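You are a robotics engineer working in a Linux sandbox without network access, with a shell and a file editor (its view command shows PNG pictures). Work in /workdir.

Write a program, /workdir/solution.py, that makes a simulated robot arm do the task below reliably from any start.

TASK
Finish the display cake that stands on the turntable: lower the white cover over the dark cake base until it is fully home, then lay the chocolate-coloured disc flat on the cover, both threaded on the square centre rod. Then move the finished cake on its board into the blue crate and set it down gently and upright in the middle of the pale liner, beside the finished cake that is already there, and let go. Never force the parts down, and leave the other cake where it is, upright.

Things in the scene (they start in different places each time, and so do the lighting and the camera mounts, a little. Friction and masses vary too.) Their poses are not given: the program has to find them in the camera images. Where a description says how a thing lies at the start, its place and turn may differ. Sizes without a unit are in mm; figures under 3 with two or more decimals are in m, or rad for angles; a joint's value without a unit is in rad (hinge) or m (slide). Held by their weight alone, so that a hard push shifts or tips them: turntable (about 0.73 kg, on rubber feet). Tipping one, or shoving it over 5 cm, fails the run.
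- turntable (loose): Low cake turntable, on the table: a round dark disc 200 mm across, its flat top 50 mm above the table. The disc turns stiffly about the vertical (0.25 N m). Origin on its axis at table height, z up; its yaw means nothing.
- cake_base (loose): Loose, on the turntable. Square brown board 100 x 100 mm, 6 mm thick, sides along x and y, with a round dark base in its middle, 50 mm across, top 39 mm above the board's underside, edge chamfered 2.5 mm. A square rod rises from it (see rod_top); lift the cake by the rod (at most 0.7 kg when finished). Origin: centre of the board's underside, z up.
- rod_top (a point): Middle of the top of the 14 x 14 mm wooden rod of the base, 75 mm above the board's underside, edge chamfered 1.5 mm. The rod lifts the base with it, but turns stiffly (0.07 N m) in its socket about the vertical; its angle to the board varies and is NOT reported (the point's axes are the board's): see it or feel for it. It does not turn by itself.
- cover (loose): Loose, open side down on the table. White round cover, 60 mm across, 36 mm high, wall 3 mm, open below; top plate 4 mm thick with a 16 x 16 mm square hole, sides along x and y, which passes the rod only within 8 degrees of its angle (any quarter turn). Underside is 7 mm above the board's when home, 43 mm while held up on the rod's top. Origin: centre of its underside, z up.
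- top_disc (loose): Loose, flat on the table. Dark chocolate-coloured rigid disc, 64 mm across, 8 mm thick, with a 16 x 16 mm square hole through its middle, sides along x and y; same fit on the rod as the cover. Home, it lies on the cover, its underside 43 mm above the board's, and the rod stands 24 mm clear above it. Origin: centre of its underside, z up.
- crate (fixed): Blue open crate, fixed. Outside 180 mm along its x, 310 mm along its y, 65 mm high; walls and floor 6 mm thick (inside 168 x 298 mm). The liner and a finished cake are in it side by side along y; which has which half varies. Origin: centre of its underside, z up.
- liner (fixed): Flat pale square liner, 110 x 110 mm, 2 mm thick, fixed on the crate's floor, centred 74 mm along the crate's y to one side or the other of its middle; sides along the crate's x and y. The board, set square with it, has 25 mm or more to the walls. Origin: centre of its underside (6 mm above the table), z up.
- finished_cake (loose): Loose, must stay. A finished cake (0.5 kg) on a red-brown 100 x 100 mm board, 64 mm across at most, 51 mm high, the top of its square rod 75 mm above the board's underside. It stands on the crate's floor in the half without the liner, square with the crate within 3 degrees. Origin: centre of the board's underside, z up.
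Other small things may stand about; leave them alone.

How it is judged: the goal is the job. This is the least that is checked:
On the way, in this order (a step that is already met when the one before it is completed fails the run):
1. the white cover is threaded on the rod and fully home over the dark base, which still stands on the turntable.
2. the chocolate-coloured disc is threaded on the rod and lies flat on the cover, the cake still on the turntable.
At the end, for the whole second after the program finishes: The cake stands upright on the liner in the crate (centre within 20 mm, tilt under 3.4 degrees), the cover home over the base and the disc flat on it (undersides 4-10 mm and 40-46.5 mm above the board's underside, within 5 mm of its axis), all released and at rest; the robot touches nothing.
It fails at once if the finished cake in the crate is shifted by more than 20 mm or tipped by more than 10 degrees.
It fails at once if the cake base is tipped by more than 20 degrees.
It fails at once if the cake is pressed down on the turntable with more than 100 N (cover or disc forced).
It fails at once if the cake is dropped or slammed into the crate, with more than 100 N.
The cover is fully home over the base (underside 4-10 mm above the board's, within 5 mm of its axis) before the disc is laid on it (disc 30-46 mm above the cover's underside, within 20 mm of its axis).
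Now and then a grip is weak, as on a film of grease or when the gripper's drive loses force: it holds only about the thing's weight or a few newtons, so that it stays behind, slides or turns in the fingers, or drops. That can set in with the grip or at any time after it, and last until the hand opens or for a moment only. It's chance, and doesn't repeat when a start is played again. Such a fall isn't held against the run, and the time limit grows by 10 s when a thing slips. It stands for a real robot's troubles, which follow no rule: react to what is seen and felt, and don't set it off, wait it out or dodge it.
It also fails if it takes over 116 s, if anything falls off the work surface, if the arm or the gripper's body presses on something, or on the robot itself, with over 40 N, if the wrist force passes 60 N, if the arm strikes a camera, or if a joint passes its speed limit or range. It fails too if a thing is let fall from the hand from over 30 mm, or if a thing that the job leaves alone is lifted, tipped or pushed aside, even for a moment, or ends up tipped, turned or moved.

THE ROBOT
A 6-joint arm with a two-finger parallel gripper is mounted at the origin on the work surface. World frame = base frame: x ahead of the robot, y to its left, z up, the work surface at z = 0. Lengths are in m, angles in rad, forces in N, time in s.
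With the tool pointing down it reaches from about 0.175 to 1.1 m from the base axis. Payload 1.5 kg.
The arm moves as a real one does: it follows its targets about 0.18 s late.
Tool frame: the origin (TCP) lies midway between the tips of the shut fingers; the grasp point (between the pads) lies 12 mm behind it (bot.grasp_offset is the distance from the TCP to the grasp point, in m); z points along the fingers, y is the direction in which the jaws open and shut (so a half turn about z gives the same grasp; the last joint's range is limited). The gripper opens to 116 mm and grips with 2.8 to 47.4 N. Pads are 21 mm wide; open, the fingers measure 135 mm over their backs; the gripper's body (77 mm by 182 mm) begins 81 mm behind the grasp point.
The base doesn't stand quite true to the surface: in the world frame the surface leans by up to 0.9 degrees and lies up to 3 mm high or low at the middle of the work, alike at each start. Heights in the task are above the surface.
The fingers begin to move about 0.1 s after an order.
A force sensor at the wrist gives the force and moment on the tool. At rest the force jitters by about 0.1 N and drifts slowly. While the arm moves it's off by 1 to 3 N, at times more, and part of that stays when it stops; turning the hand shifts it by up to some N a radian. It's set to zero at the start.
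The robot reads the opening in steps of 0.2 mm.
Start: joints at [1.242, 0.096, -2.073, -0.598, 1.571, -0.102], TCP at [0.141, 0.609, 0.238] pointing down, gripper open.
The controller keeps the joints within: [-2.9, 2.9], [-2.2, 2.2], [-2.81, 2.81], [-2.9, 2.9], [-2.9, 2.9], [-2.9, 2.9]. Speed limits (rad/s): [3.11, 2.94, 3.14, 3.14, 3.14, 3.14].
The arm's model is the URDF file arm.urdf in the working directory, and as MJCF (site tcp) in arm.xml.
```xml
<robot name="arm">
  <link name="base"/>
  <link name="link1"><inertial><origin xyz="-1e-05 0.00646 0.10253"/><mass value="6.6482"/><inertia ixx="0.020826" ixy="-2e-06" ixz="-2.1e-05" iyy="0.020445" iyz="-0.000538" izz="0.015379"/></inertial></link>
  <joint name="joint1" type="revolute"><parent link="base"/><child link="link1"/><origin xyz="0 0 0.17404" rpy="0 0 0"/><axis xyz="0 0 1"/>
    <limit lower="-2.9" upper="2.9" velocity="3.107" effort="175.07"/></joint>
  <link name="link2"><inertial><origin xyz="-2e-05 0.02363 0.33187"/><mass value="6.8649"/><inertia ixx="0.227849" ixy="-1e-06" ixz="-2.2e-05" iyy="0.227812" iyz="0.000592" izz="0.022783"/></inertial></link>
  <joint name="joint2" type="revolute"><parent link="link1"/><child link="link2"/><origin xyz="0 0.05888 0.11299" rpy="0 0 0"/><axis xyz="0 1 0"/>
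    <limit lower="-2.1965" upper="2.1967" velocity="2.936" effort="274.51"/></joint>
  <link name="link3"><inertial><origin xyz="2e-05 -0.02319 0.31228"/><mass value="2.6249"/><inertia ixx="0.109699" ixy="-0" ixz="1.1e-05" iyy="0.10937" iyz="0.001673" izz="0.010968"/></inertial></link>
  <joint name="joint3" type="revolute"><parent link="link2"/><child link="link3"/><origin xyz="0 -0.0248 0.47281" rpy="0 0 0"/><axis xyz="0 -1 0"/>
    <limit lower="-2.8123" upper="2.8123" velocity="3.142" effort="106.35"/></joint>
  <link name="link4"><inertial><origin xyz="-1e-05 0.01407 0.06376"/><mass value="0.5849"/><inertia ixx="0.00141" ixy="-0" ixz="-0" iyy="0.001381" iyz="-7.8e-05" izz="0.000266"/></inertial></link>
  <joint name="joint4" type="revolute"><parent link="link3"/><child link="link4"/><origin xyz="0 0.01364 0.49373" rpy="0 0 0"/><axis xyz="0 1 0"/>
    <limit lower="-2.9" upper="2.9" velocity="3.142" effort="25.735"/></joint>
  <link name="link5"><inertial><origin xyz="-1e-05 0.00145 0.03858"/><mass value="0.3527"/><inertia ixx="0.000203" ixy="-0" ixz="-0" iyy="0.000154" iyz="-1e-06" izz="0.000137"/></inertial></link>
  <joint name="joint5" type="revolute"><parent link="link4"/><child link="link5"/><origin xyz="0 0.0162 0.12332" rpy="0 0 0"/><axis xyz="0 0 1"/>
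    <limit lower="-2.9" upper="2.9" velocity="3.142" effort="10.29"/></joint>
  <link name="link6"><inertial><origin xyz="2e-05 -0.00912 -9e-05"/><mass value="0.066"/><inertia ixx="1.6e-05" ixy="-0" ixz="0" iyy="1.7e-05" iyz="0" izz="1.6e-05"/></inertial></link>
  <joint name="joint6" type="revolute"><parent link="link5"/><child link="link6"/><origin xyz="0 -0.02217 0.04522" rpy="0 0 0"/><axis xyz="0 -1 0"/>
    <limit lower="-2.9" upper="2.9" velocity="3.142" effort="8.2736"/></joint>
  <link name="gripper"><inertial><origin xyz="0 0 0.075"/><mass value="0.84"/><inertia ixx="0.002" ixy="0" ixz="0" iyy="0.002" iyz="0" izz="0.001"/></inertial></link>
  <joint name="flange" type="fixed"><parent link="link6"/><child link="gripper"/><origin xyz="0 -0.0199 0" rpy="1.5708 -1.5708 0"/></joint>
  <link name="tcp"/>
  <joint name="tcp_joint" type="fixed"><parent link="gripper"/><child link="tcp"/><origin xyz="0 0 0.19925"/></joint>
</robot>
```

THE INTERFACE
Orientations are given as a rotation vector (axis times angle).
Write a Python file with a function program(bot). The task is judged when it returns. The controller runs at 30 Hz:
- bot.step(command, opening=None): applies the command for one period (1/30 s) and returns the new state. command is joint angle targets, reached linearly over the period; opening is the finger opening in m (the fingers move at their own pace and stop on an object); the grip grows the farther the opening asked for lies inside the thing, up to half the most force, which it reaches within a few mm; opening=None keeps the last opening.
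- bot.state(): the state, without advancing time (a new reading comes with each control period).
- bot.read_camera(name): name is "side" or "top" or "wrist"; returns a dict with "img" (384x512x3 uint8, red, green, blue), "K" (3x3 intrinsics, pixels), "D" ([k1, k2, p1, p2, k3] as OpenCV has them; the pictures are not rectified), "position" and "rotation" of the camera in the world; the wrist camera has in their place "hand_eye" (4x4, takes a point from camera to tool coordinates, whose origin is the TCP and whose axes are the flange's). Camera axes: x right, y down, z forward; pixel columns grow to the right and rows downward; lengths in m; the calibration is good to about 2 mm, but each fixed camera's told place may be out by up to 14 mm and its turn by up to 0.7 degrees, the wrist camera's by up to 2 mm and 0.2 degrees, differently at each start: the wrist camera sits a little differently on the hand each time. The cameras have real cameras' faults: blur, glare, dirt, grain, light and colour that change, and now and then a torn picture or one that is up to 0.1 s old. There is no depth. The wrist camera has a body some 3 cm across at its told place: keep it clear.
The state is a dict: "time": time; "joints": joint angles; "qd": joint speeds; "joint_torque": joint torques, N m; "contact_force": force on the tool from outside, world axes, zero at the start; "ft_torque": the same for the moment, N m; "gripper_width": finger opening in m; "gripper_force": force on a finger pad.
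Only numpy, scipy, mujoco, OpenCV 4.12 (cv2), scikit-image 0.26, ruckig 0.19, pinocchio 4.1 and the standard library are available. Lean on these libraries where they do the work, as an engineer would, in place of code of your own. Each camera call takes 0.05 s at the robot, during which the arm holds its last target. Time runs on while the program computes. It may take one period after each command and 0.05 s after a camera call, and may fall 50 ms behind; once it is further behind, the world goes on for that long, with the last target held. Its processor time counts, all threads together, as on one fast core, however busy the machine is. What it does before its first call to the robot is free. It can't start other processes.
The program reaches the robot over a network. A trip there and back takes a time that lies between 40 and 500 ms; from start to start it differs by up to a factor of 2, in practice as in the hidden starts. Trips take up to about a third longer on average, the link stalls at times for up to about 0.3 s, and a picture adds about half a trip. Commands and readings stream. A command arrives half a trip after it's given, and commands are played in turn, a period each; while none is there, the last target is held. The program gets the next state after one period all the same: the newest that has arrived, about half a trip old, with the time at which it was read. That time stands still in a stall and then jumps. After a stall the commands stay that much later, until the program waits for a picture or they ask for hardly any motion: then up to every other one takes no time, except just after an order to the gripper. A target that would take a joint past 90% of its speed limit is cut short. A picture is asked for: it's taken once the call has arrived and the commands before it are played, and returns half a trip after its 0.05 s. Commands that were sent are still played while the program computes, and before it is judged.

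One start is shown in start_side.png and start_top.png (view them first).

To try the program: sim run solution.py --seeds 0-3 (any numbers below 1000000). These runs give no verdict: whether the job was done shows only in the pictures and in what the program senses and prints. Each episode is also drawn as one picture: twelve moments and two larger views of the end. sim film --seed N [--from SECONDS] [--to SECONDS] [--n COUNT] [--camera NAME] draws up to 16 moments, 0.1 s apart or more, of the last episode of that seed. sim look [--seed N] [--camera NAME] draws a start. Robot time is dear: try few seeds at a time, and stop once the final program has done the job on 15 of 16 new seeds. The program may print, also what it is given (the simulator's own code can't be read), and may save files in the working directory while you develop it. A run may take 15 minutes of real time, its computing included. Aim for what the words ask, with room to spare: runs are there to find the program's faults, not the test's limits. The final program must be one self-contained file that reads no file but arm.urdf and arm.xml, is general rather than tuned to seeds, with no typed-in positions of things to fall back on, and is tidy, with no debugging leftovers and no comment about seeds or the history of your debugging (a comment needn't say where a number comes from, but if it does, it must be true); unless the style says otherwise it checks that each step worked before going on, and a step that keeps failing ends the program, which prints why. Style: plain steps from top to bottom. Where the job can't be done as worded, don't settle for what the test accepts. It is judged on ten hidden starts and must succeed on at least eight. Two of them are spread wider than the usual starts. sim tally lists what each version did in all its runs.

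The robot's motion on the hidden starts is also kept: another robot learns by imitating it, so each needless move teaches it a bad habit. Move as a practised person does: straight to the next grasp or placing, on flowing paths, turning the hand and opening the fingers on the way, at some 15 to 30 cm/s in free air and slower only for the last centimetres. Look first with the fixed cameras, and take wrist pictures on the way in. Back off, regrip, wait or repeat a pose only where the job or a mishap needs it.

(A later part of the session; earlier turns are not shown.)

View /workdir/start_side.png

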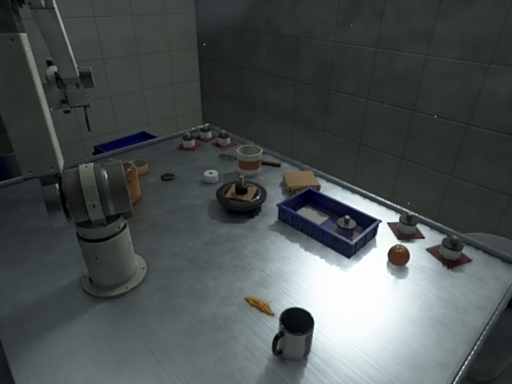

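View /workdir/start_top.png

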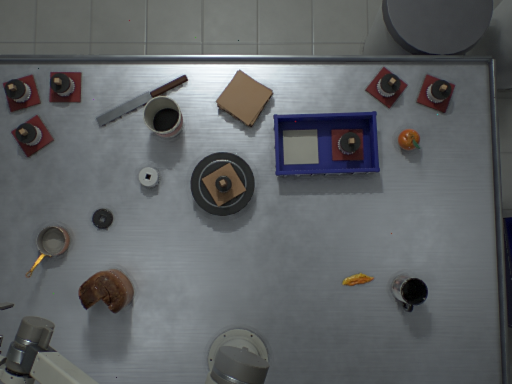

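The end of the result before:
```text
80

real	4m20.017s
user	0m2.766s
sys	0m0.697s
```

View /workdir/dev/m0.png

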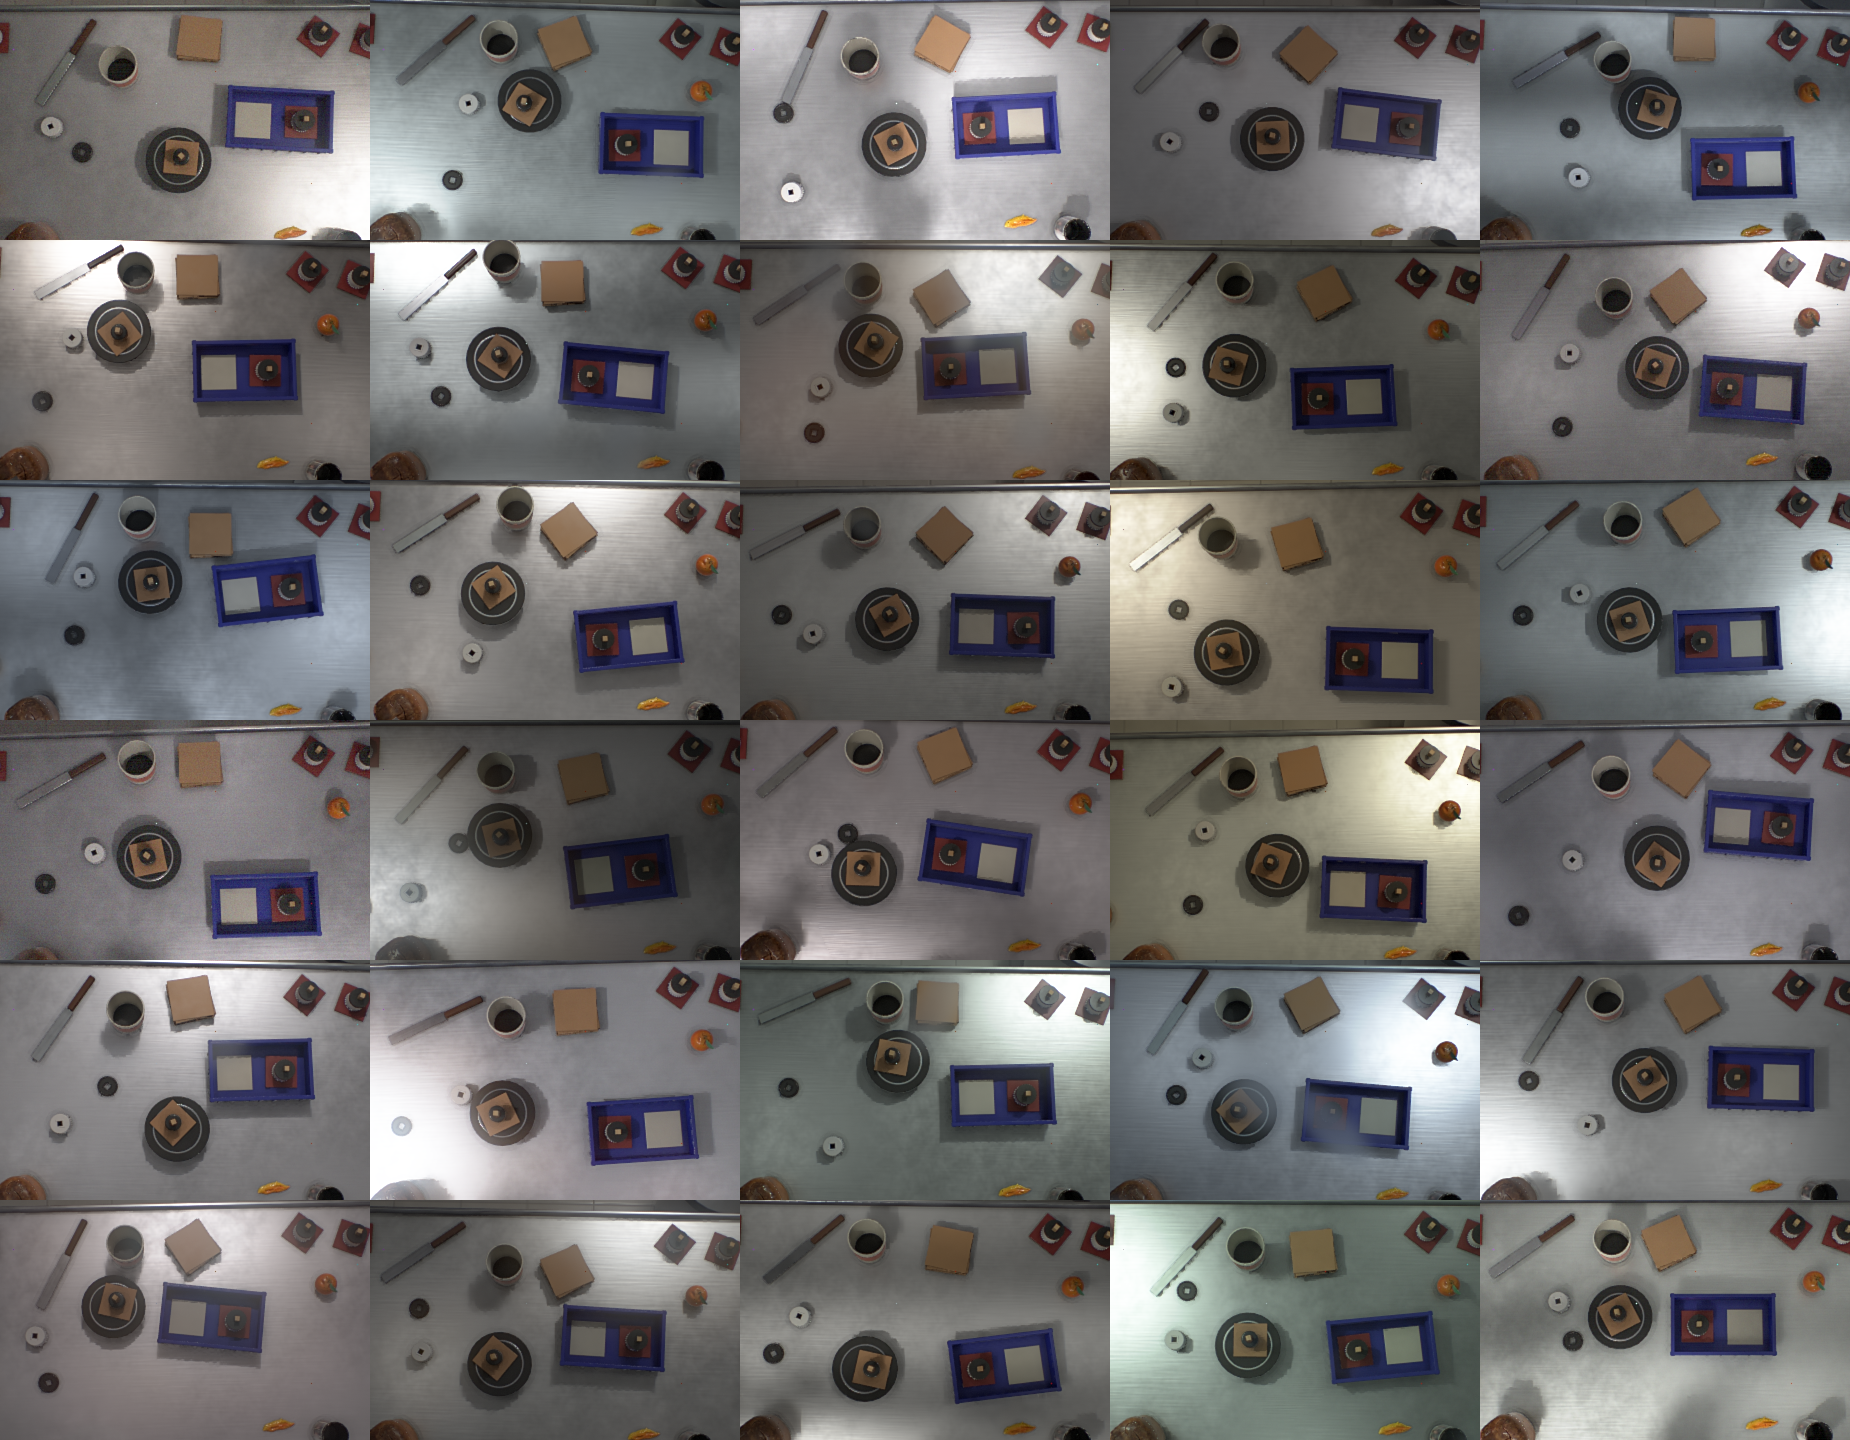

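```bash
cd /workdir; python -c "
import cv2,numpy as np
def c(i,x,y): 
  im=cv2.imread(f'data/top/{i}.png')[y-45:y+45,x-55:x+55]
  return cv2.resize(im,None,fx=4.5,fy=4.5,interpolation=cv2.INTER_CUBIC)
a=[c(37,190,190),c(32,185,170),c(33,190,180),c(18,125,150),c(37,120,215),c(32,125,220)]
cv2.imwrite('dev/m0.png',np.vstack([np.hstack(a[:3]),np.hstack(a[3:])]))
"; sim look --seed 37 --camera side
```

View /workdir/dev/m0.png

```text
picture: /workdir/pics/look_86.png
```

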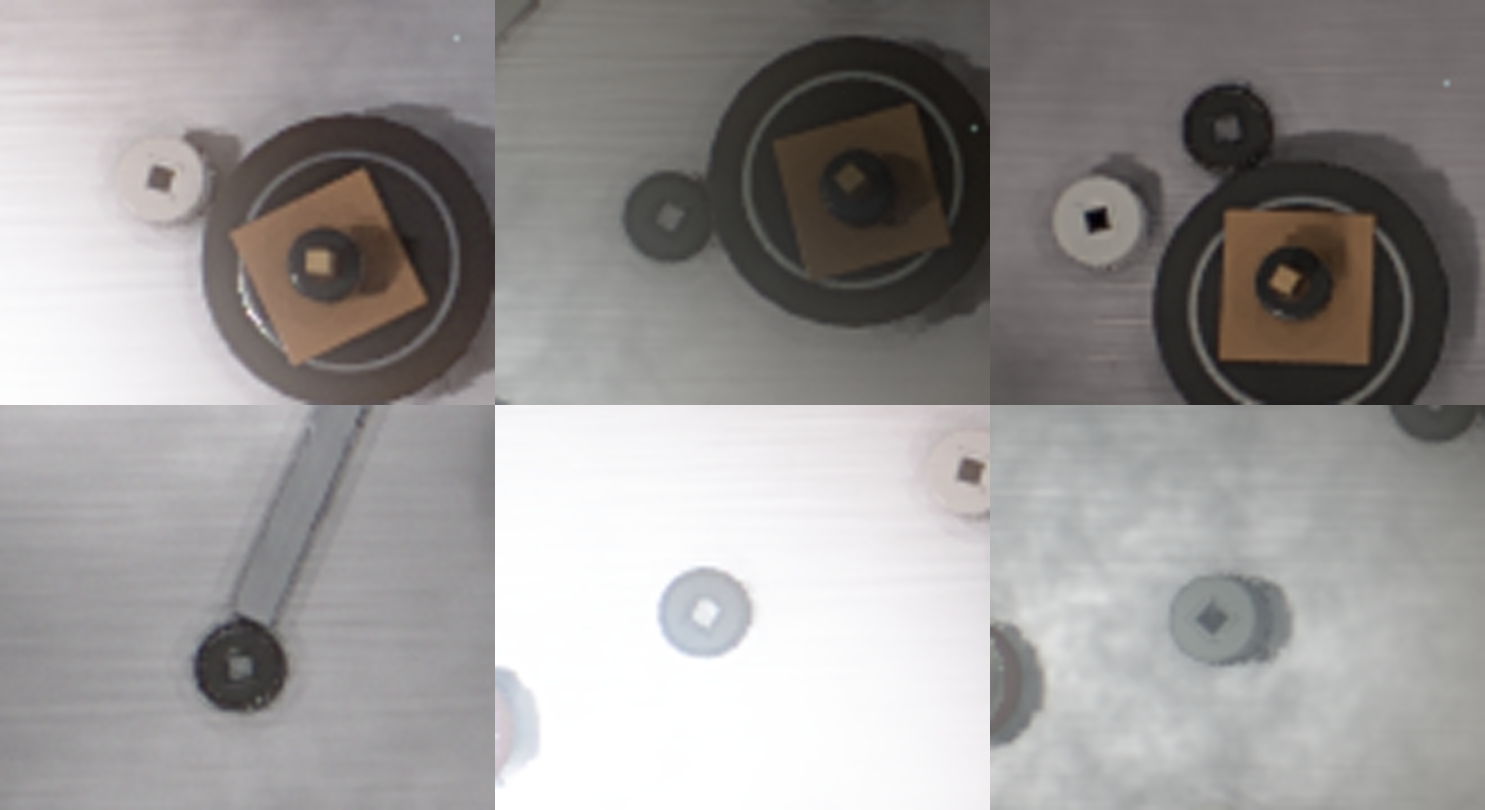

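```bash
cd /workdir; cat > dev/topdet.py <<'E'
import numpy as np, cv2
from scipy.spatial.transform import Rotation
cv2.setNumThreads(1)
def pose(R,p):
    T=np.eye(4);T[:3,:3]=R;T[:3,3]=p;return T
class View:
    def __init__(s,img,K,D,T):
        s.img,s.K,s.D,s.T=img,K,D,T; s.inv=np.linalg.inv(T); s.eye=T[:3,3]
    def plan(s,centre,half,z,res):
        n=np.round(np.broadcast_to(half,2)/res).astype(int)
        o=np.asarray(centre)-n*res
        M=s.inv[:3]@np.array([[res,0,o[0]],[0,res,o[1]],[0,0,z],[0,0,1]])
        mx,my=cv2.initUndistortRectifyMap(s.K,s.D,np.linalg.inv(M),np.eye(3),tuple(2*n+1),cv2.CV_32FC1)
        return cv2.remap(s.img,mx,my,cv2.INTER_LINEAR,borderMode=cv2.BORDER_REPLICATE).astype(np.float32),o
def around(img,r,n=16):
    """stack of the picture shifted to n points on circle radius r px"""
    p=int(r)+2; big=cv2.copyMakeBorder(img,p,p,p,p,cv2.BORDER_REPLICATE); h,w=img.shape
    a=np.arange(n)*2*np.pi/n
    return np.stack([big[p+j:p+j+h,p+i:p+i+w] for i,j in zip(np.rint(r*np.cos(a)).astype(int),np.rint(r*np.sin(a)).astype(int))])
RES=.002
def ringstat(g,r0,r1):
    n=int(r1/RES)+1; y,x=np.mgrid[-n:n+1,-n:n+1]*RES; r=np.hypot(x,y)
    k=((r>=r0)&(r<=r1)).astype(np.float32);k/=k.sum()
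    m=cv2.filter2D(g,-1,k); return m,np.sqrt(np.maximum(cv2.filter2D(g*g,-1,k)-m*m,0))
def survey(v):
    C,H=(0.55,0.0),(0.38,0.62)
    out={}
    img,o=v.plan(C,H,0.05,RES); g=img.mean(2)
    def best(s,o):
        j,i=np.unravel_index(s.argmax(),s.shape); return o+RES*np.array([i,j]),s[j,i]
    def second(s):
        j,i=np.unravel_index(s.argmax(),s.shape); t=s.copy(); t[max(j-15,0):j+15,max(i-15,0):i+15]=-9; return t.max()
    gs=cv2.GaussianBlur(g,(0,0),1)
    a,b=around(gs,.094/RES,24),around(gs,.106/RES,24)
    s=np.clip((b-a)/(a+b+20)*8,-1,1).mean(0)
    out['tt']=best(s,o)+(second(s),)
    tt=out['tt'][0]
    Y,X=np.mgrid[:g.shape[0],:g.shape[1]]*RES; X+=o[0];Y+=o[1]
    free=np.hypot(X-tt[0],Y-tt[1])>.11
    img,o=v.plan(C,H,0.065,RES)
    blue=(img[...,2]-img[...,:2].max(2))/(img[...,2]+20)
    m=(cv2.GaussianBlur(blue,(0,0),1)>.2).astype(np.uint8)
    m=cv2.morphologyEx(m,cv2.MORPH_CLOSE,np.ones((5,5)))
    cs=cv2.findContours(m,cv2.RETR_EXTERNAL,cv2.CHAIN_APPROX_SIMPLE)[0]
    rs=[cv2.minAreaRect(c) for c in cs]
    r=min(rs,key=lambda r:np.abs(np.sort(r[1])*RES-(.18,.31)).sum())
    out['crate']=(o+RES*np.array(r[0]),np.sort(r[1])*RES,r[2])
    img,o=v.plan(C,H,0.036,RES); g=img.mean(2)
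    hole,_=ringstat(g,0,.005); top,sd=ringstat(g,.015,.025)
    gs=cv2.GaussianBlur(g,(0,0),.7)
    rim=np.abs(around(gs,.034/RES)-around(gs,.026/RES)).mean(0)
    s=(top-hole)/(sd+.02*top+1)*free
    out['cover']=best(s,o)+(second(s),)
    img,o=v.plan(C,H,0.008,RES); g=img.mean(2)
    hole,_=ringstat(g,0,.005); top,sd=ringstat(g,.015,.026)
    gs=cv2.GaussianBlur(img.min(2),(0,0),.7)
    outside=np.sort(around(gs,.039/RES),0)[5]
    s=np.minimum(hole-top,outside-top)/(sd+.02*hole+1)*free
    out['disc']=best(s,o)+(second(s),)
    return out
if __name__=='__main__':
    import time
    np.set_printoptions(precision=3,suppress=True)
    K=np.array([[488.384,0,255.16],[0,488.16,190.47],[0,0,1]])
    T=pose(Rotation.from_rotvec([-2.18,2.16,-.1]).as_matrix(),[.365,-.055,1.525])
    for i in range(80):
        v=View(cv2.imread(f'data/top/{i}.png')[...,::-1].copy(),K,np.zeros(5),T)
        t=time.time();o=survey(v)
        print(i,'%.2f'%(time.time()-t),*[f'{k} {o[k][0]} {o[k][1]:.2f} {o[k][2]:.2f}|' for k in('tt','cover','disc')],*o['crate'][:2],'%.0f'%o['crate'][2])
E
python dev/topdet.py
```

```text
0 0.25 tt [ 0.472 -0.08 ] 1.00 0.81| cover [0.68  0.194] 21.33 2.38| disc [0.386 0.294] 10.60 3.50| [ 0.443 -0.392] [0.188 0.319] 83
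1 0.16 tt [0.472 0.006] 1.00 0.80| cover [0.47  0.392] 10.93 2.13| disc [0.602 0.236] 7.18 1.96| [ 0.575 -0.362] [0.19  0.318] 86
2 0.17 tt [ 0.606 -0.026] 1.00 0.68| cover [0.666 0.246] 18.86 2.53| disc [0.486 0.328] 7.15 1.08| [ 0.462 -0.417] [0.192 0.325] 1
3 0.18 tt [0.476 0.114] 1.00 0.60| cover [0.622 0.216] 8.73 4.64| disc [0.516 0.29 ] 3.06 1.51| [ 0.574 -0.323] [0.189 0.318] 8
4 0.19 tt [0.484 0.12 ] 1.00 0.70| cover [0.39  0.374] 12.91 2.09| disc [0.528 0.298] 7.83 1.99| [ 0.603 -0.174] [0.184 0.313] 10
5 0.22 tt [0.47  0.112] 0.98 0.69| cover [0.576 0.204] 14.60 2.08| disc [0.524 0.362] 5.93 4.32| [ 0.525 -0.288] [0.188 0.315] 87
6 0.17 tt [0.582 0.116] 1.00 0.75| cover [0.404 0.146] 13.72 2.49| disc [0.546 0.404] 4.01 1.22| [ 0.605 -0.175] [0.192 0.32 ] 83
7 0.21 tt [ 0.574 -0.048] 1.00 0.77| cover [0.414 0.276] 18.77 2.33| disc [0.62  0.288] 7.42 1.91| [ 0.5   -0.331] [0.19 0.32] 83
8 0.16 tt [0.488 0.034] 1.00 0.77| cover [0.44  0.262] 18.02 2.32| disc [0.646 0.236] 8.33 4.21| [ 0.434 -0.261] [0.186 0.313] 83
9 0.16 tt [0.57  0.042] 1.00 0.74| cover [0.548 0.228] 24.68 3.20| disc [0.48  0.342] 7.58 2.72| [ 0.555 -0.392] [0.188 0.319] 4
10 0.17 tt [0.654 0.11 ] 1.00 0.66| cover [0.504 0.216] 12.85 2.13| disc [0.414 0.28 ] 6.16 3.86| [ 0.625 -0.219] [0.19  0.319] 8
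11 0.17 tt [ 0.544 -0.024] 1.00 0.62| cover [0.506 0.128] 19.94 2.39| disc [0.55  0.246] 5.23 3.94| [ 0.472 -0.382] [0.185 0.315] 85
12 0.19 tt [0.588 0.14 ] 1.00 0.69| cover [0.51  0.368] 18.74 3.25| disc [0.462 0.192] 7.92 3.69| [ 0.513 -0.272] [0.189 0.318] 7
13 0.17 tt [0.476 0.06 ] 1.00 0.72| cover [0.55  0.304] 14.15 3.35| disc [0.356 0.234] 7.89 2.76| [ 0.662 -0.272] [0.189 0.316] 6
14 0.17 tt [ 0.46  -0.072] 1.00 0.69| cover [0.614 0.268] 14.60 3.17| disc [0.476 0.198] 8.00 2.39| [ 0.436 -0.392] [0.189 0.322] 5
15 0.18 tt [0.55  0.048] 1.00 0.58| cover [0.524 0.194] 19.13 3.63| disc [0.37 0.4 ] 5.61 2.24| [ 0.421 -0.226] [0.187 0.315] 9
16 0.18 tt [ 0.448 -0.062] 1.00 0.77| cover [0.55  0.338] 19.04 2.84| disc [0.472 0.244] 5.82 3.00| [ 0.576 -0.362] [0.19  0.321] 87
17 0.17 tt [0.628 0.   ] 1.00 0.73| cover [0.624 0.192] 21.52 3.35| disc [0.388 0.24 ] 7.95 2.99| [ 0.498 -0.366] [0.188 0.314] 88
18 0.18 tt [0.494 0.014] 1.00 0.66| cover [0.35 0.33] 25.85 2.42| disc [0.596 0.368] 7.75 1.13| [ 0.557 -0.32 ] [0.189 0.316] 3
19 0.17 tt [ 0.512 -0.01 ] 1.00 0.84| cover [0.504 0.308] 20.87 2.35| disc [0.602 0.194] 7.91 2.75| [ 0.562 -0.352] [0.186 0.312] 84
20 0.17 tt [ 0.608 -0.032] 1.00 0.63| cover [0.394 0.186] 13.32 4.76| disc [0.55  0.222] 7.29 5.23| [ 0.427 -0.311] [0.186 0.314] 2
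21 0.17 tt [0.656 0.124] 1.00 0.72| cover [0.64  0.274] 20.29 3.15| disc [0.442 0.364] 2.95 1.57| [ 0.54  -0.256] [0.185 0.312] 2
22 0.16 tt [0.572 0.096] 1.00 0.63| cover [0.612 0.344] 12.95 4.72| disc [0.462 0.278] 8.16 1.76| [ 0.519 -0.253] [0.19  0.319] 85
23 0.16 tt [0.614 0.086] 1.00 0.70| cover [0.488 0.246] 17.39 2.29| disc [0.346 0.266] 5.53 3.00| [ 0.519 -0.185] [0.121 0.222] 4
24 0.19 tt [0.552 0.106] 1.00 0.68| cover [0.408 0.296] 20.13 2.50| disc [0.552 0.296] 8.43 1.78| [ 0.459 -0.221] [0.184 0.311] 3
25 0.17 tt [ 0.548 -0.054] 1.00 0.67| cover [0.592 0.218] 19.85 4.29| disc [0.366 0.24 ] 7.06 2.61| [ 0.482 -0.34 ] [0.185 0.313] 86
26 0.16 tt [0.626 0.026] 1.00 0.85| cover [0.646 0.24 ] 16.26 2.59| disc [0.464 0.268] 4.62 4.50| [ 0.601 -0.324] [0.192 0.32 ] 7
27 0.16 tt [0.592 0.112] 0.99 0.66| cover [0.408 0.176] 20.12 2.57| disc [0.618 0.348] 5.80 2.07| [ 0.461 -0.297] [0.187 0.314] 6
28 0.16 tt [0.51  0.036] 1.00 0.67| cover [0.466 0.266] 17.43 3.36| disc [0.526 0.372] 5.07 3.50| [ 0.495 -0.308] [0.184 0.312] 89
29 0.16 tt [0.412 0.124] 1.00 0.64| cover [0.304 0.294] 18.99 3.25| disc [0.544 0.286] 7.77 1.69| [ 0.393 -0.329] [0.186 0.319] 89
30 0.16 tt [0.514 0.034] 1.00 0.61| cover [0.592 0.188] 17.75 3.40| disc [0.524 0.368] 6.17 3.13| [ 0.45  -0.264] [0.19 0.32] 3
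31 0.17 tt [0.516 0.03 ] 1.00 0.69| cover [0.532 0.202] 18.39 2.43| disc [0.436 0.358] 4.15 1.68| [ 0.377 -0.317] [0.19  0.324] 2
32 0.22 tt [0.588 0.09 ] 0.97 0.78| cover [0.408 0.366] 5.58 2.03| disc [0.564 0.224] 3.29 1.76| [ 0.476 -0.273] [0.19  0.317] 8
33 0.23 tt [0.464 0.11 ] 0.94 0.68| cover [0.528 0.25 ] 22.76 4.03| disc [0.596 0.166] 8.36 1.52| [ 0.519 -0.227] [0.191 0.321] 82
34 0.24 tt [ 0.494 -0.026] 1.00 0.74| cover [0.6   0.202] 17.77 3.87| disc [0.372 0.238] 6.19 3.17| [ 0.424 -0.313] [0.182 0.313] 88
35 0.19 tt [ 0.516 -0.058] 1.00 0.81| cover [0.51  0.206] 14.42 2.22| disc [0.338 0.374] 5.23 3.33| [ 0.617 -0.359] [0.193 0.323] 86
36 0.16 tt [ 0.42  -0.056] 1.00 0.65| cover [0.436 0.304] 21.22 2.75| disc [0.556 0.166] 9.60 0.81| [ 0.602 -0.306] [0.187 0.315] 2
37 0.15 tt [0.466 0.086] 1.00 0.71| cover [0.526 0.212] 8.85 1.99| disc [0.428 0.398] 3.53 1.71| [ 0.422 -0.338] [0.191 0.321] 4
38 0.16 tt [0.63 0.01] 1.00 0.65| cover [0.368 0.204] 21.73 4.46| disc [0.548 0.35 ] 4.77 2.32| [ 0.525 -0.311] [0.184 0.314] 1
39 0.16 tt [0.474 0.078] 0.98 0.57| cover [0.642 0.214] 20.08 3.48| disc [0.526 0.296] 7.35 2.43| [ 0.469 -0.262] [0.189 0.323] 86
40 0.17 tt [ 0.566 -0.018] 1.00 0.70| cover [0.434 0.16 ] 21.18 2.23| disc [0.57 0.35] 9.11 2.69| [ 0.577 -0.365] [0.191 0.321] 89
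41 0.17 tt [0.61  0.144] 0.99 0.64| cover [0.52  0.384] 18.57 2.33| disc [0.376 0.344] 8.80 0.90| [ 0.554 -0.155] [0.139 0.308] 86
42 0.16 tt [0.434 0.088] 1.00 0.68| cover [0.472 0.334] 17.87 2.41| disc [0.608 0.35 ] 4.07 2.90| [ 0.517 -0.252] [0.184 0.313] 87
43 0.15 tt [0.422 0.098] 1.00 0.69| cover [0.584 0.312] 17.60 2.00| disc [0.468 0.396] 10.66 3.46| [ 0.434 -0.313] [0.19  0.318] 8
44 0.17 tt [0.492 0.062] 1.00 0.60| cover [0.51  0.294] 15.06 3.88| disc [0.668 0.266] 9.88 1.18| [ 0.49  -0.339] [0.19  0.322] 6
45 0.17 tt [0.58  0.056] 1.00 0.68| cover [0.628 0.254] 9.76 2.22| disc [0.51 0.21] 6.59 3.18| [ 0.558 -0.252] [0.188 0.318] 1
46 0.17 tt [0.492 0.004] 1.00 0.65| cover [0.466 0.332] 17.01 2.27| disc [0.332 0.27 ] 7.14 1.68| [ 0.463 -0.297] [0.186 0.312] 89
47 0.20 tt [0.59 0.06] 1.00 0.80| cover [0.608 0.312] 6.47 2.24| disc [0.378 0.416] 5.39 1.09| [ 0.491 -0.339] [0.187 0.317] 84
48 0.18 tt [0.512 0.128] 1.00 0.69| cover [0.584 0.356] 15.88 2.71| disc [0.34  0.286] 7.35 2.51| [ 0.428 -0.405] [0.187 0.317] 3
49 0.16 tt [0.602 0.11 ] 1.00 0.65| cover [0.54 0.35] 18.20 4.49| disc [0.4   0.272] 10.24 1.41| [ 0.454 -0.229] [0.188 0.318] 0
50 0.18 tt [0.456 0.036] 1.00 0.65| cover [0.398 0.244] 17.91 2.25| disc [0.514 0.296] 5.09 4.40| [ 0.639 -0.225] [0.188 0.315] 89
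51 0.16 tt [0.632 0.012] 1.00 0.68| cover [0.436 0.18 ] 17.77 4.63| disc [0.562 0.348] 5.20 1.83| [ 0.458 -0.233] [0.187 0.317] 3
52 0.16 tt [0.616 0.058] 1.00 0.85| cover [0.418 0.318] 17.14 3.90| disc [0.524 0.244] 6.79 3.01| [ 0.519 -0.371] [0.187 0.316] 5
53 0.16 tt [0.414 0.142] 1.00 0.69| cover [0.432 0.384] 18.24 1.94| disc [0.588 0.246] 7.82 3.34| [ 0.568 -0.129] [0.188 0.262] 84
54 0.16 tt [ 0.578 -0.038] 1.00 0.88| cover [0.518 0.368] 16.57 2.38| disc [0.376 0.37 ] 4.90 4.46| [ 0.568 -0.397] [0.19  0.323] 7
55 0.16 tt [0.518 0.066] 1.00 0.65| cover [0.494 0.218] 8.61 4.43| disc [0.516 0.31 ] 5.39 3.40| [ 0.563 -0.294] [0.187 0.314] 89
56 0.16 tt [0.476 0.062] 1.00 0.72| cover [0.562 0.302] 20.74 2.22| disc [0.628 0.202] 7.26 3.79| [ 0.607 -0.216] [0.188 0.317] 1
57 0.15 tt [0.618 0.114] 1.00 0.69| cover [0.474 0.29 ] 10.61 2.03| disc [0.558 0.366] 7.76 2.87| [ 0.543 -0.363] [0.185 0.316] 4
58 0.17 tt [0.482 0.03 ] 1.00 0.85| cover [0.516 0.196] 13.06 1.90| disc [0.498 0.41 ] 6.62 1.00| [ 0.499 -0.259] [0.19 0.32] 81
59 0.20 tt [0.51  0.032] 1.00 0.76| cover [0.574 0.232] 18.18 3.39| disc [0.474 0.336] 6.55 1.05| [ 0.409 -0.29 ] [0.186 0.313] 83
60 0.17 tt [ 0.508 -0.102] 1.00 0.78| cover [0.624 0.232] 17.06 2.42| disc [0.472 0.16 ] 8.91 2.94| [ 0.621 -0.38 ] [0.186 0.318] 1
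61 0.16 tt [ 0.646 -0.006] 1.00 0.75| cover [0.358 0.364] 19.84 2.74| disc [0.494 0.202] 6.82 1.56| [ 0.541 -0.356] [0.194 0.326] 9
62 0.17 tt [ 0.472 -0.046] 1.00 0.66| cover [0.394 0.37 ] 19.16 4.95| disc [0.54 0.28] 6.10 4.99| [ 0.538 -0.373] [0.187 0.313] 87
63 0.18 tt [ 0.61  -0.048] 1.00 0.63| cover [0.508 0.174] 21.61 2.54| disc [0.456 0.396] 7.83 1.86| [ 0.568 -0.365] [0.19  0.317] 7
64 0.16 tt [0.622 0.048] 1.00 0.77| cover [0.528 0.346] 17.19 2.33| disc [0.514 0.222] 6.41 1.30| [ 0.632 -0.327] [0.189 0.319] 6
65 0.17 tt [0.454 0.102] 1.00 0.65| cover [0.538 0.214] 13.95 2.50| disc [0.32  0.372] 4.15 1.31| [ 0.485 -0.283] [0.191 0.319] 9
66 0.17 tt [0.49  0.048] 1.00 0.63| cover [0.61 0.17] 19.16 4.13| disc [0.36  0.222] 7.24 4.17| [ 0.408 -0.374] [0.188 0.32 ] 2
67 0.17 tt [0.422 0.018] 1.00 0.77| cover [0.606 0.19 ] 21.89 5.28| disc [0.384 0.206] 8.45 2.72| [ 0.574 -0.318] [0.189 0.316] 85
68 0.18 tt [0.458 0.124] 1.00 0.85| cover [0.53  0.258] 19.42 2.30| disc [0.646 0.264] 9.00 3.32| [ 0.553 -0.259] [0.188 0.319] 84
69 0.17 tt [ 0.546 -0.07 ] 1.00 0.67| cover [0.53  0.148] 17.99 2.24| disc [0.576 0.316] 4.66 2.19| [ 0.489 -0.414] [0.191 0.321] 2
70 0.17 tt [ 0.558 -0.058] 1.00 0.78| cover [0.49  0.346] 15.21 3.12| disc [0.53  0.226] 9.88 1.12| [ 0.465 -0.419] [0.183 0.312] 86
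71 0.20 tt [0.458 0.08 ] 1.00 0.70| cover [0.582 0.374] 11.30 2.25| disc [0.408 0.236] 6.96 1.52| [ 0.413 -0.274] [0.187 0.312] 85
72 0.19 tt [0.464 0.074] 0.90 0.56| cover [0.626 0.282] 12.15 3.08| disc [0.602 0.372] 4.49 1.52| [ 0.464 -0.252] [0.192 0.321] 83
73 0.24 tt [ 0.494 -0.048] 1.00 0.66| cover [0.448 0.362] 19.30 3.36| disc [0.624 0.222] 3.15 1.70| [ 0.531 -0.342] [0.189 0.32 ] 81
74 0.19 tt [0.546 0.066] 1.00 0.59| cover [0.436 0.28 ] 17.45 3.21| disc [0.554 0.284] 7.61 1.08| [ 0.495 -0.287] [0.185 0.314] 87
75 0.18 tt [0.408 0.066] 1.00 0.70| cover [0.472 0.374] 20.14 2.41| disc [0.506 0.178] 8.32 2.19| [ 0.559 -0.38 ] [0.185 0.315] 3
76 0.22 tt [0.486 0.068] 1.00 0.79| cover [0.598 0.356] 14.13 2.40| disc [0.406 0.234] 6.53 1.39| [ 0.53  -0.226] [0.19  0.319] 7
77 0.19 tt [0.564 0.02 ] 1.00 0.67| cover [0.492 0.384] 17.76 2.92| disc [0.496 0.208] 9.64 2.84| [ 0.418 -0.374] [0.188 0.319] 88
78 0.21 tt [0.524 0.112] 0.99 0.70| cover [0.572 0.396] 7.54 1.93| disc [0.444 0.27 ] 3.58 1.97| [ 0.615 -0.336] [0.193 0.322] 87
79 0.22 tt [0.47  0.038] 1.00 0.73| cover [0.486 0.24 ] 20.31 2.62| disc [0.478 0.358] 9.10 2.08| [ 0.441 -0.355] [0.189 0.321] 85
```

```bash
cd /workdir; cat > dev/explore.py <<'E'
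import sys; sys.path.insert(0,'/workdir/dev')
E
cat dev/topdet.py | sed '/^if __name__/,$d' >> dev/explore.py; cat >> dev/explore.py <<'E'
import mujoco,pickle,time
M=mujoco.MjModel.from_xml_path('arm.xml');Dd=mujoco.MjData(M)
def fk(q):
    Dd.qpos[:]=q;mujoco.mj_kinematics(M,Dd);return pose(Dd.site_xmat[0].reshape(3,3),Dd.site_xpos[0])
def ik(p,q):
    c,s=np.cos(p[3]),np.sin(p[3]);R=np.array([[c,s,0],[s,-c,0],[0,0,-1]]);q=q.copy();J=np.zeros((6,6))
    for _ in range(4):
        T=fk(q);mujoco.mj_comPos(M,Dd);mujoco.mj_jacSite(M,Dd,J[:3],J[3:],0)
        e=np.r_[p[:3]-T[:3,3],cv2.Rodrigues(R@T[:3,:3].T)[0].ravel()]
        q+=np.linalg.solve(J,e)
    return q
def program(bot):
    np.set_printoptions(precision=4,suppress=True)
    log=[];pics=[]
    s=bot.state();q=s['joints'].copy();T=fk(q);p=np.r_[T[:3,3],np.arctan2(T[1,0],T[0,0])];print(T,p)
    def step(pn,op=None,tag=''):
        nonlocal p,q,s
        p=np.array(pn,float);q=ik(p,q);s=bot.step(q,op);log.append(dict(s,p=p.copy(),q=q.copy(),op=op,tag=tag,T=fk(s['joints'])))
    def move(g,op=None,v=.22,tag=''):
        g=np.array(g,float);a=p.copy();n=int(30*max(.5,1.5*np.linalg.norm(g[:3]-a[:3])/v,1.3*abs(g[3]-a[3])))
        for i in range(1,n+1):
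            u=i/n;step(a+(g-a)*u**3*(10-15*u+6*u*u),op,tag)
    def wait(t,op=None,tag='wait'):
        for _ in range(int(t*30)):step(p,op,tag)
    def pic(name):
        wait(.5);c=bot.read_camera('wrist');st=bot.state();pics.append(dict(c,name=name,state=st,T=fk(st['joints']),p=p.copy()))
    c=bot.read_camera('top');top=c
    o=survey(View(c['img'],c['K'],c['D'],pose(Rotation.from_rotvec(c['rotation']).as_matrix(),c['position'])));print(o)
    def over(name,xy,z,yaw,d):
        move([xy[0]-d*np.cos(yaw),xy[1]-d*np.sin(yaw),z,yaw]);pic(name)
    over('cover',o['cover'][0],.09,.5,.035)
    over('cover',o['cover'][0],.09,-1,.035)
    move(p+[0,0,.04,0])
    over('disc',o['disc'][0],.09,-.5,.035)
    over('disc',o['disc'][0],.07,1.5,.035)
    move(p+[0,0,.09,0])
    over('rod',o['tt'][0],.16,1.2,.05)
    over('rod',o['tt'][0],.16,-1.5,.05)
    over('crate',o['crate'][0],.16,-1.5,.05)
    over('crate',o['crate'][0],.16,0,.05)
    for xy in [(.27,-.2),(.68,-.1),(.3,.12),(.62,.35)]:
        move([p[0],p[1],.16,0],0.07); move([*xy,.16,0]);move([*xy,.012,0]);wait(.6);f0=s['contact_force'][2]
        while s['contact_force'][2]-f0<2 and p[2]>-.012: step(p-[0,0,.00012,0],tag='probe')
        print('touch',fk(s['joints'])[:3,3],p,s['contact_force'])
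        move(p+[0,0,.02,0],tag='back')
    wait(1.5,0.0,'shut');pic('shut')
    pickle.dump(dict(log=log,pics=pics,top=top,o=o),open('/workdir/data/explore.pkl','wb'))
E
sim run dev/explore.py --seeds 0
```

```text
seed 0: stopped at 38.68 s: the force at the wrist passed 60 N (38.68 s, 0.17 s of it while the program computed)
  peaks (forces smoothed over 0.04 s; joint_speed as a share of its limit): {'wrist_N': 60.33, 'joint_speed': 0.49}
  printed:
    [[ 0.2249  0.9744 -0.0005  0.1404]
     [ 0.9744 -0.2249 -0.0015  0.6085]
     [-0.0016 -0.0002 -1.      0.2377]
     [ 0.      0.      0.      1.    ]] [0.1404 0.6085 0.2377 1.344 ]
    {'tt': (array([ 0.474, -0.08 ]), np.float32(0.9973574), np.float32(0.8038282)), 'crate': (array([ 0.4451, -0.3961]), array([0.1893, 0.3203]), 82.96658325195312), 'cover': (array([0.686, 0.194]), np.float32(20.85232), np.float32(2.1574793)), 'disc': (array([0.39 , 0.296]), np.float32(10.871262), np.float32(2.6338618))}
    touch [ 0.2701 -0.1999 -0.0025] [ 0.27   -0.2    -0.0043  0.    ] [ 0.1604 -1.7012  9.74  ]
seed 0 drawn, picture: /workdir/pics/film_3_0.png
1 run
```

View /workdir/pics/film_3_0.png

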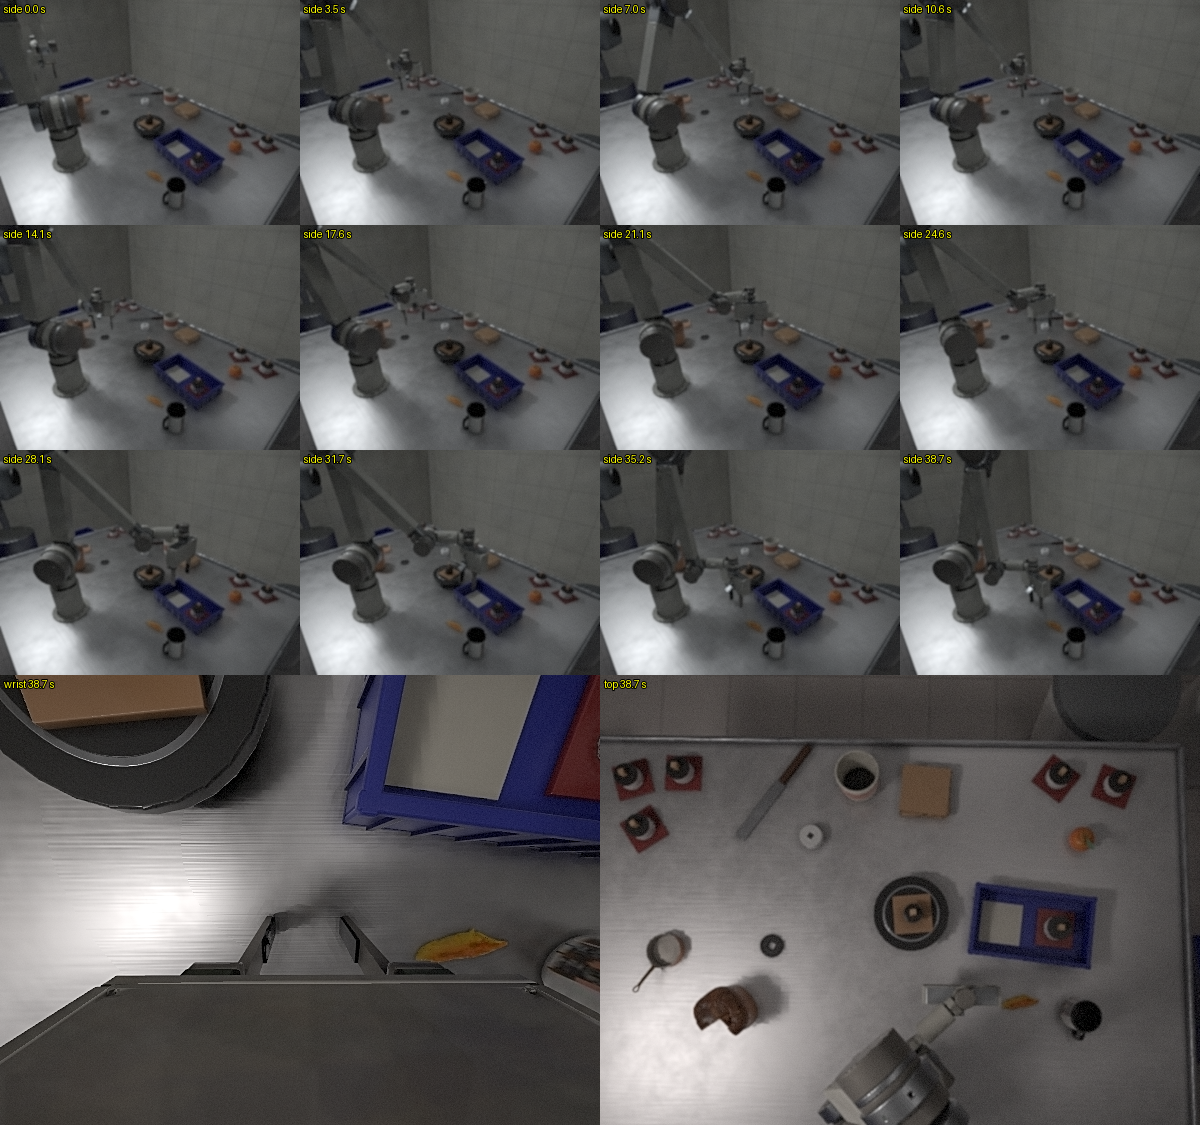

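```bash
cd /workdir; python - <<'E'
s=open('dev/explore.py').read()
a=s.index("    for xy in [(.27")
s=s[:a]+'''    def save(): pickle.dump(dict(log=log,pics=pics,top=top,o=o),open('/workdir/data/explore.pkl','wb'))
    save()
    for xy in [(.68,-.1),(.27,-.2),(.3,.12),(.6,.36)]:
        move([p[0],p[1],.16,0],0.07,v=.3); move([*xy,.16,0],v=.3);move([*xy,.007,0],v=.3);wait(.6);f0=s['contact_force'][2]
        while s['contact_force'][2]-f0<1.5 and p[2]>-.012: step(p-[0,0,.00004,0],tag='probe')
        print('touch',fk(s['joints'])[:3,3],p,s['contact_force'])
        step(p+[0,0,.001,0],tag='back')
        move(p+[0,0,.02,0],tag='back');save()
    wait(1.5,0.0,'shut');pic('shut');save()
'''
open('dev/explore.py','w').write(s)
E
sim run dev/explore.py --seeds 0
python -c "
import cv2,numpy as np,pickle
d=pickle.load(open('data/explore.pkl','rb'))
a=[p['img'][...,::-1] for p in d['pics']];a+=[a[0]*0]*(9-len(a))
cv2.imwrite('dev/m0.png',np.vstack([np.hstack(a[3*r:3*r+3]) for r in range(3)]))
"
```

View /workdir/dev/m0.png

```text
seed 0: ran (78.28 s, 0.42 s of it while the program computed)
  peaks (forces smoothed over 0.04 s; joint_speed as a share of its limit): {'wrist_N': 27.3, 'joint_speed': 0.72}
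  printed:
    [[ 0.2249  0.9744 -0.0005  0.1404]
     [ 0.9744 -0.2249 -0.0015  0.6085]
     [-0.0016 -0.0002 -1.      0.2377]
     [ 0.      0.      0.      1.    ]] [0.1404 0.6085 0.2377 1.344 ]
    {'tt': (array([ 0.474, -0.08 ]), np.float32(0.9973574), np.float32(0.8038282)), 'crate': (array([ 0.4451, -0.3961]), array([0.1893, 0.3203]), 82.96658325195312), 'cover': (array([0.686, 0.194]), np.float32(20.85232), np.float32(2.1574793)), 'disc': (array([0.39 , 0.296]), np.float32(10.871262), np.float32(2.6338618))}
    touch [ 0.6799 -0.0998 -0.0019] [ 0.68   -0.1    -0.0023  0.    ] [ 2.6493 -3.1477  1.9315]
    touch [ 0.2699 -0.2001 -0.0025] [ 0.27  -0.2   -0.003  0.   ] [ 1.8785 -2.5057  3.1748]
    touch [0.3069 0.1212 0.0009] [ 0.3     0.12   -0.0013  0.    ] [ 2.366  -3.8512  1.9594]
    touch [0.5994 0.3603 0.0032] [0.6    0.36   0.0029 0.    ] [ 1.7322 -4.1924  2.1446]
seed 0 drawn, picture: /workdir/pics/film_4_0.png
1 run
```

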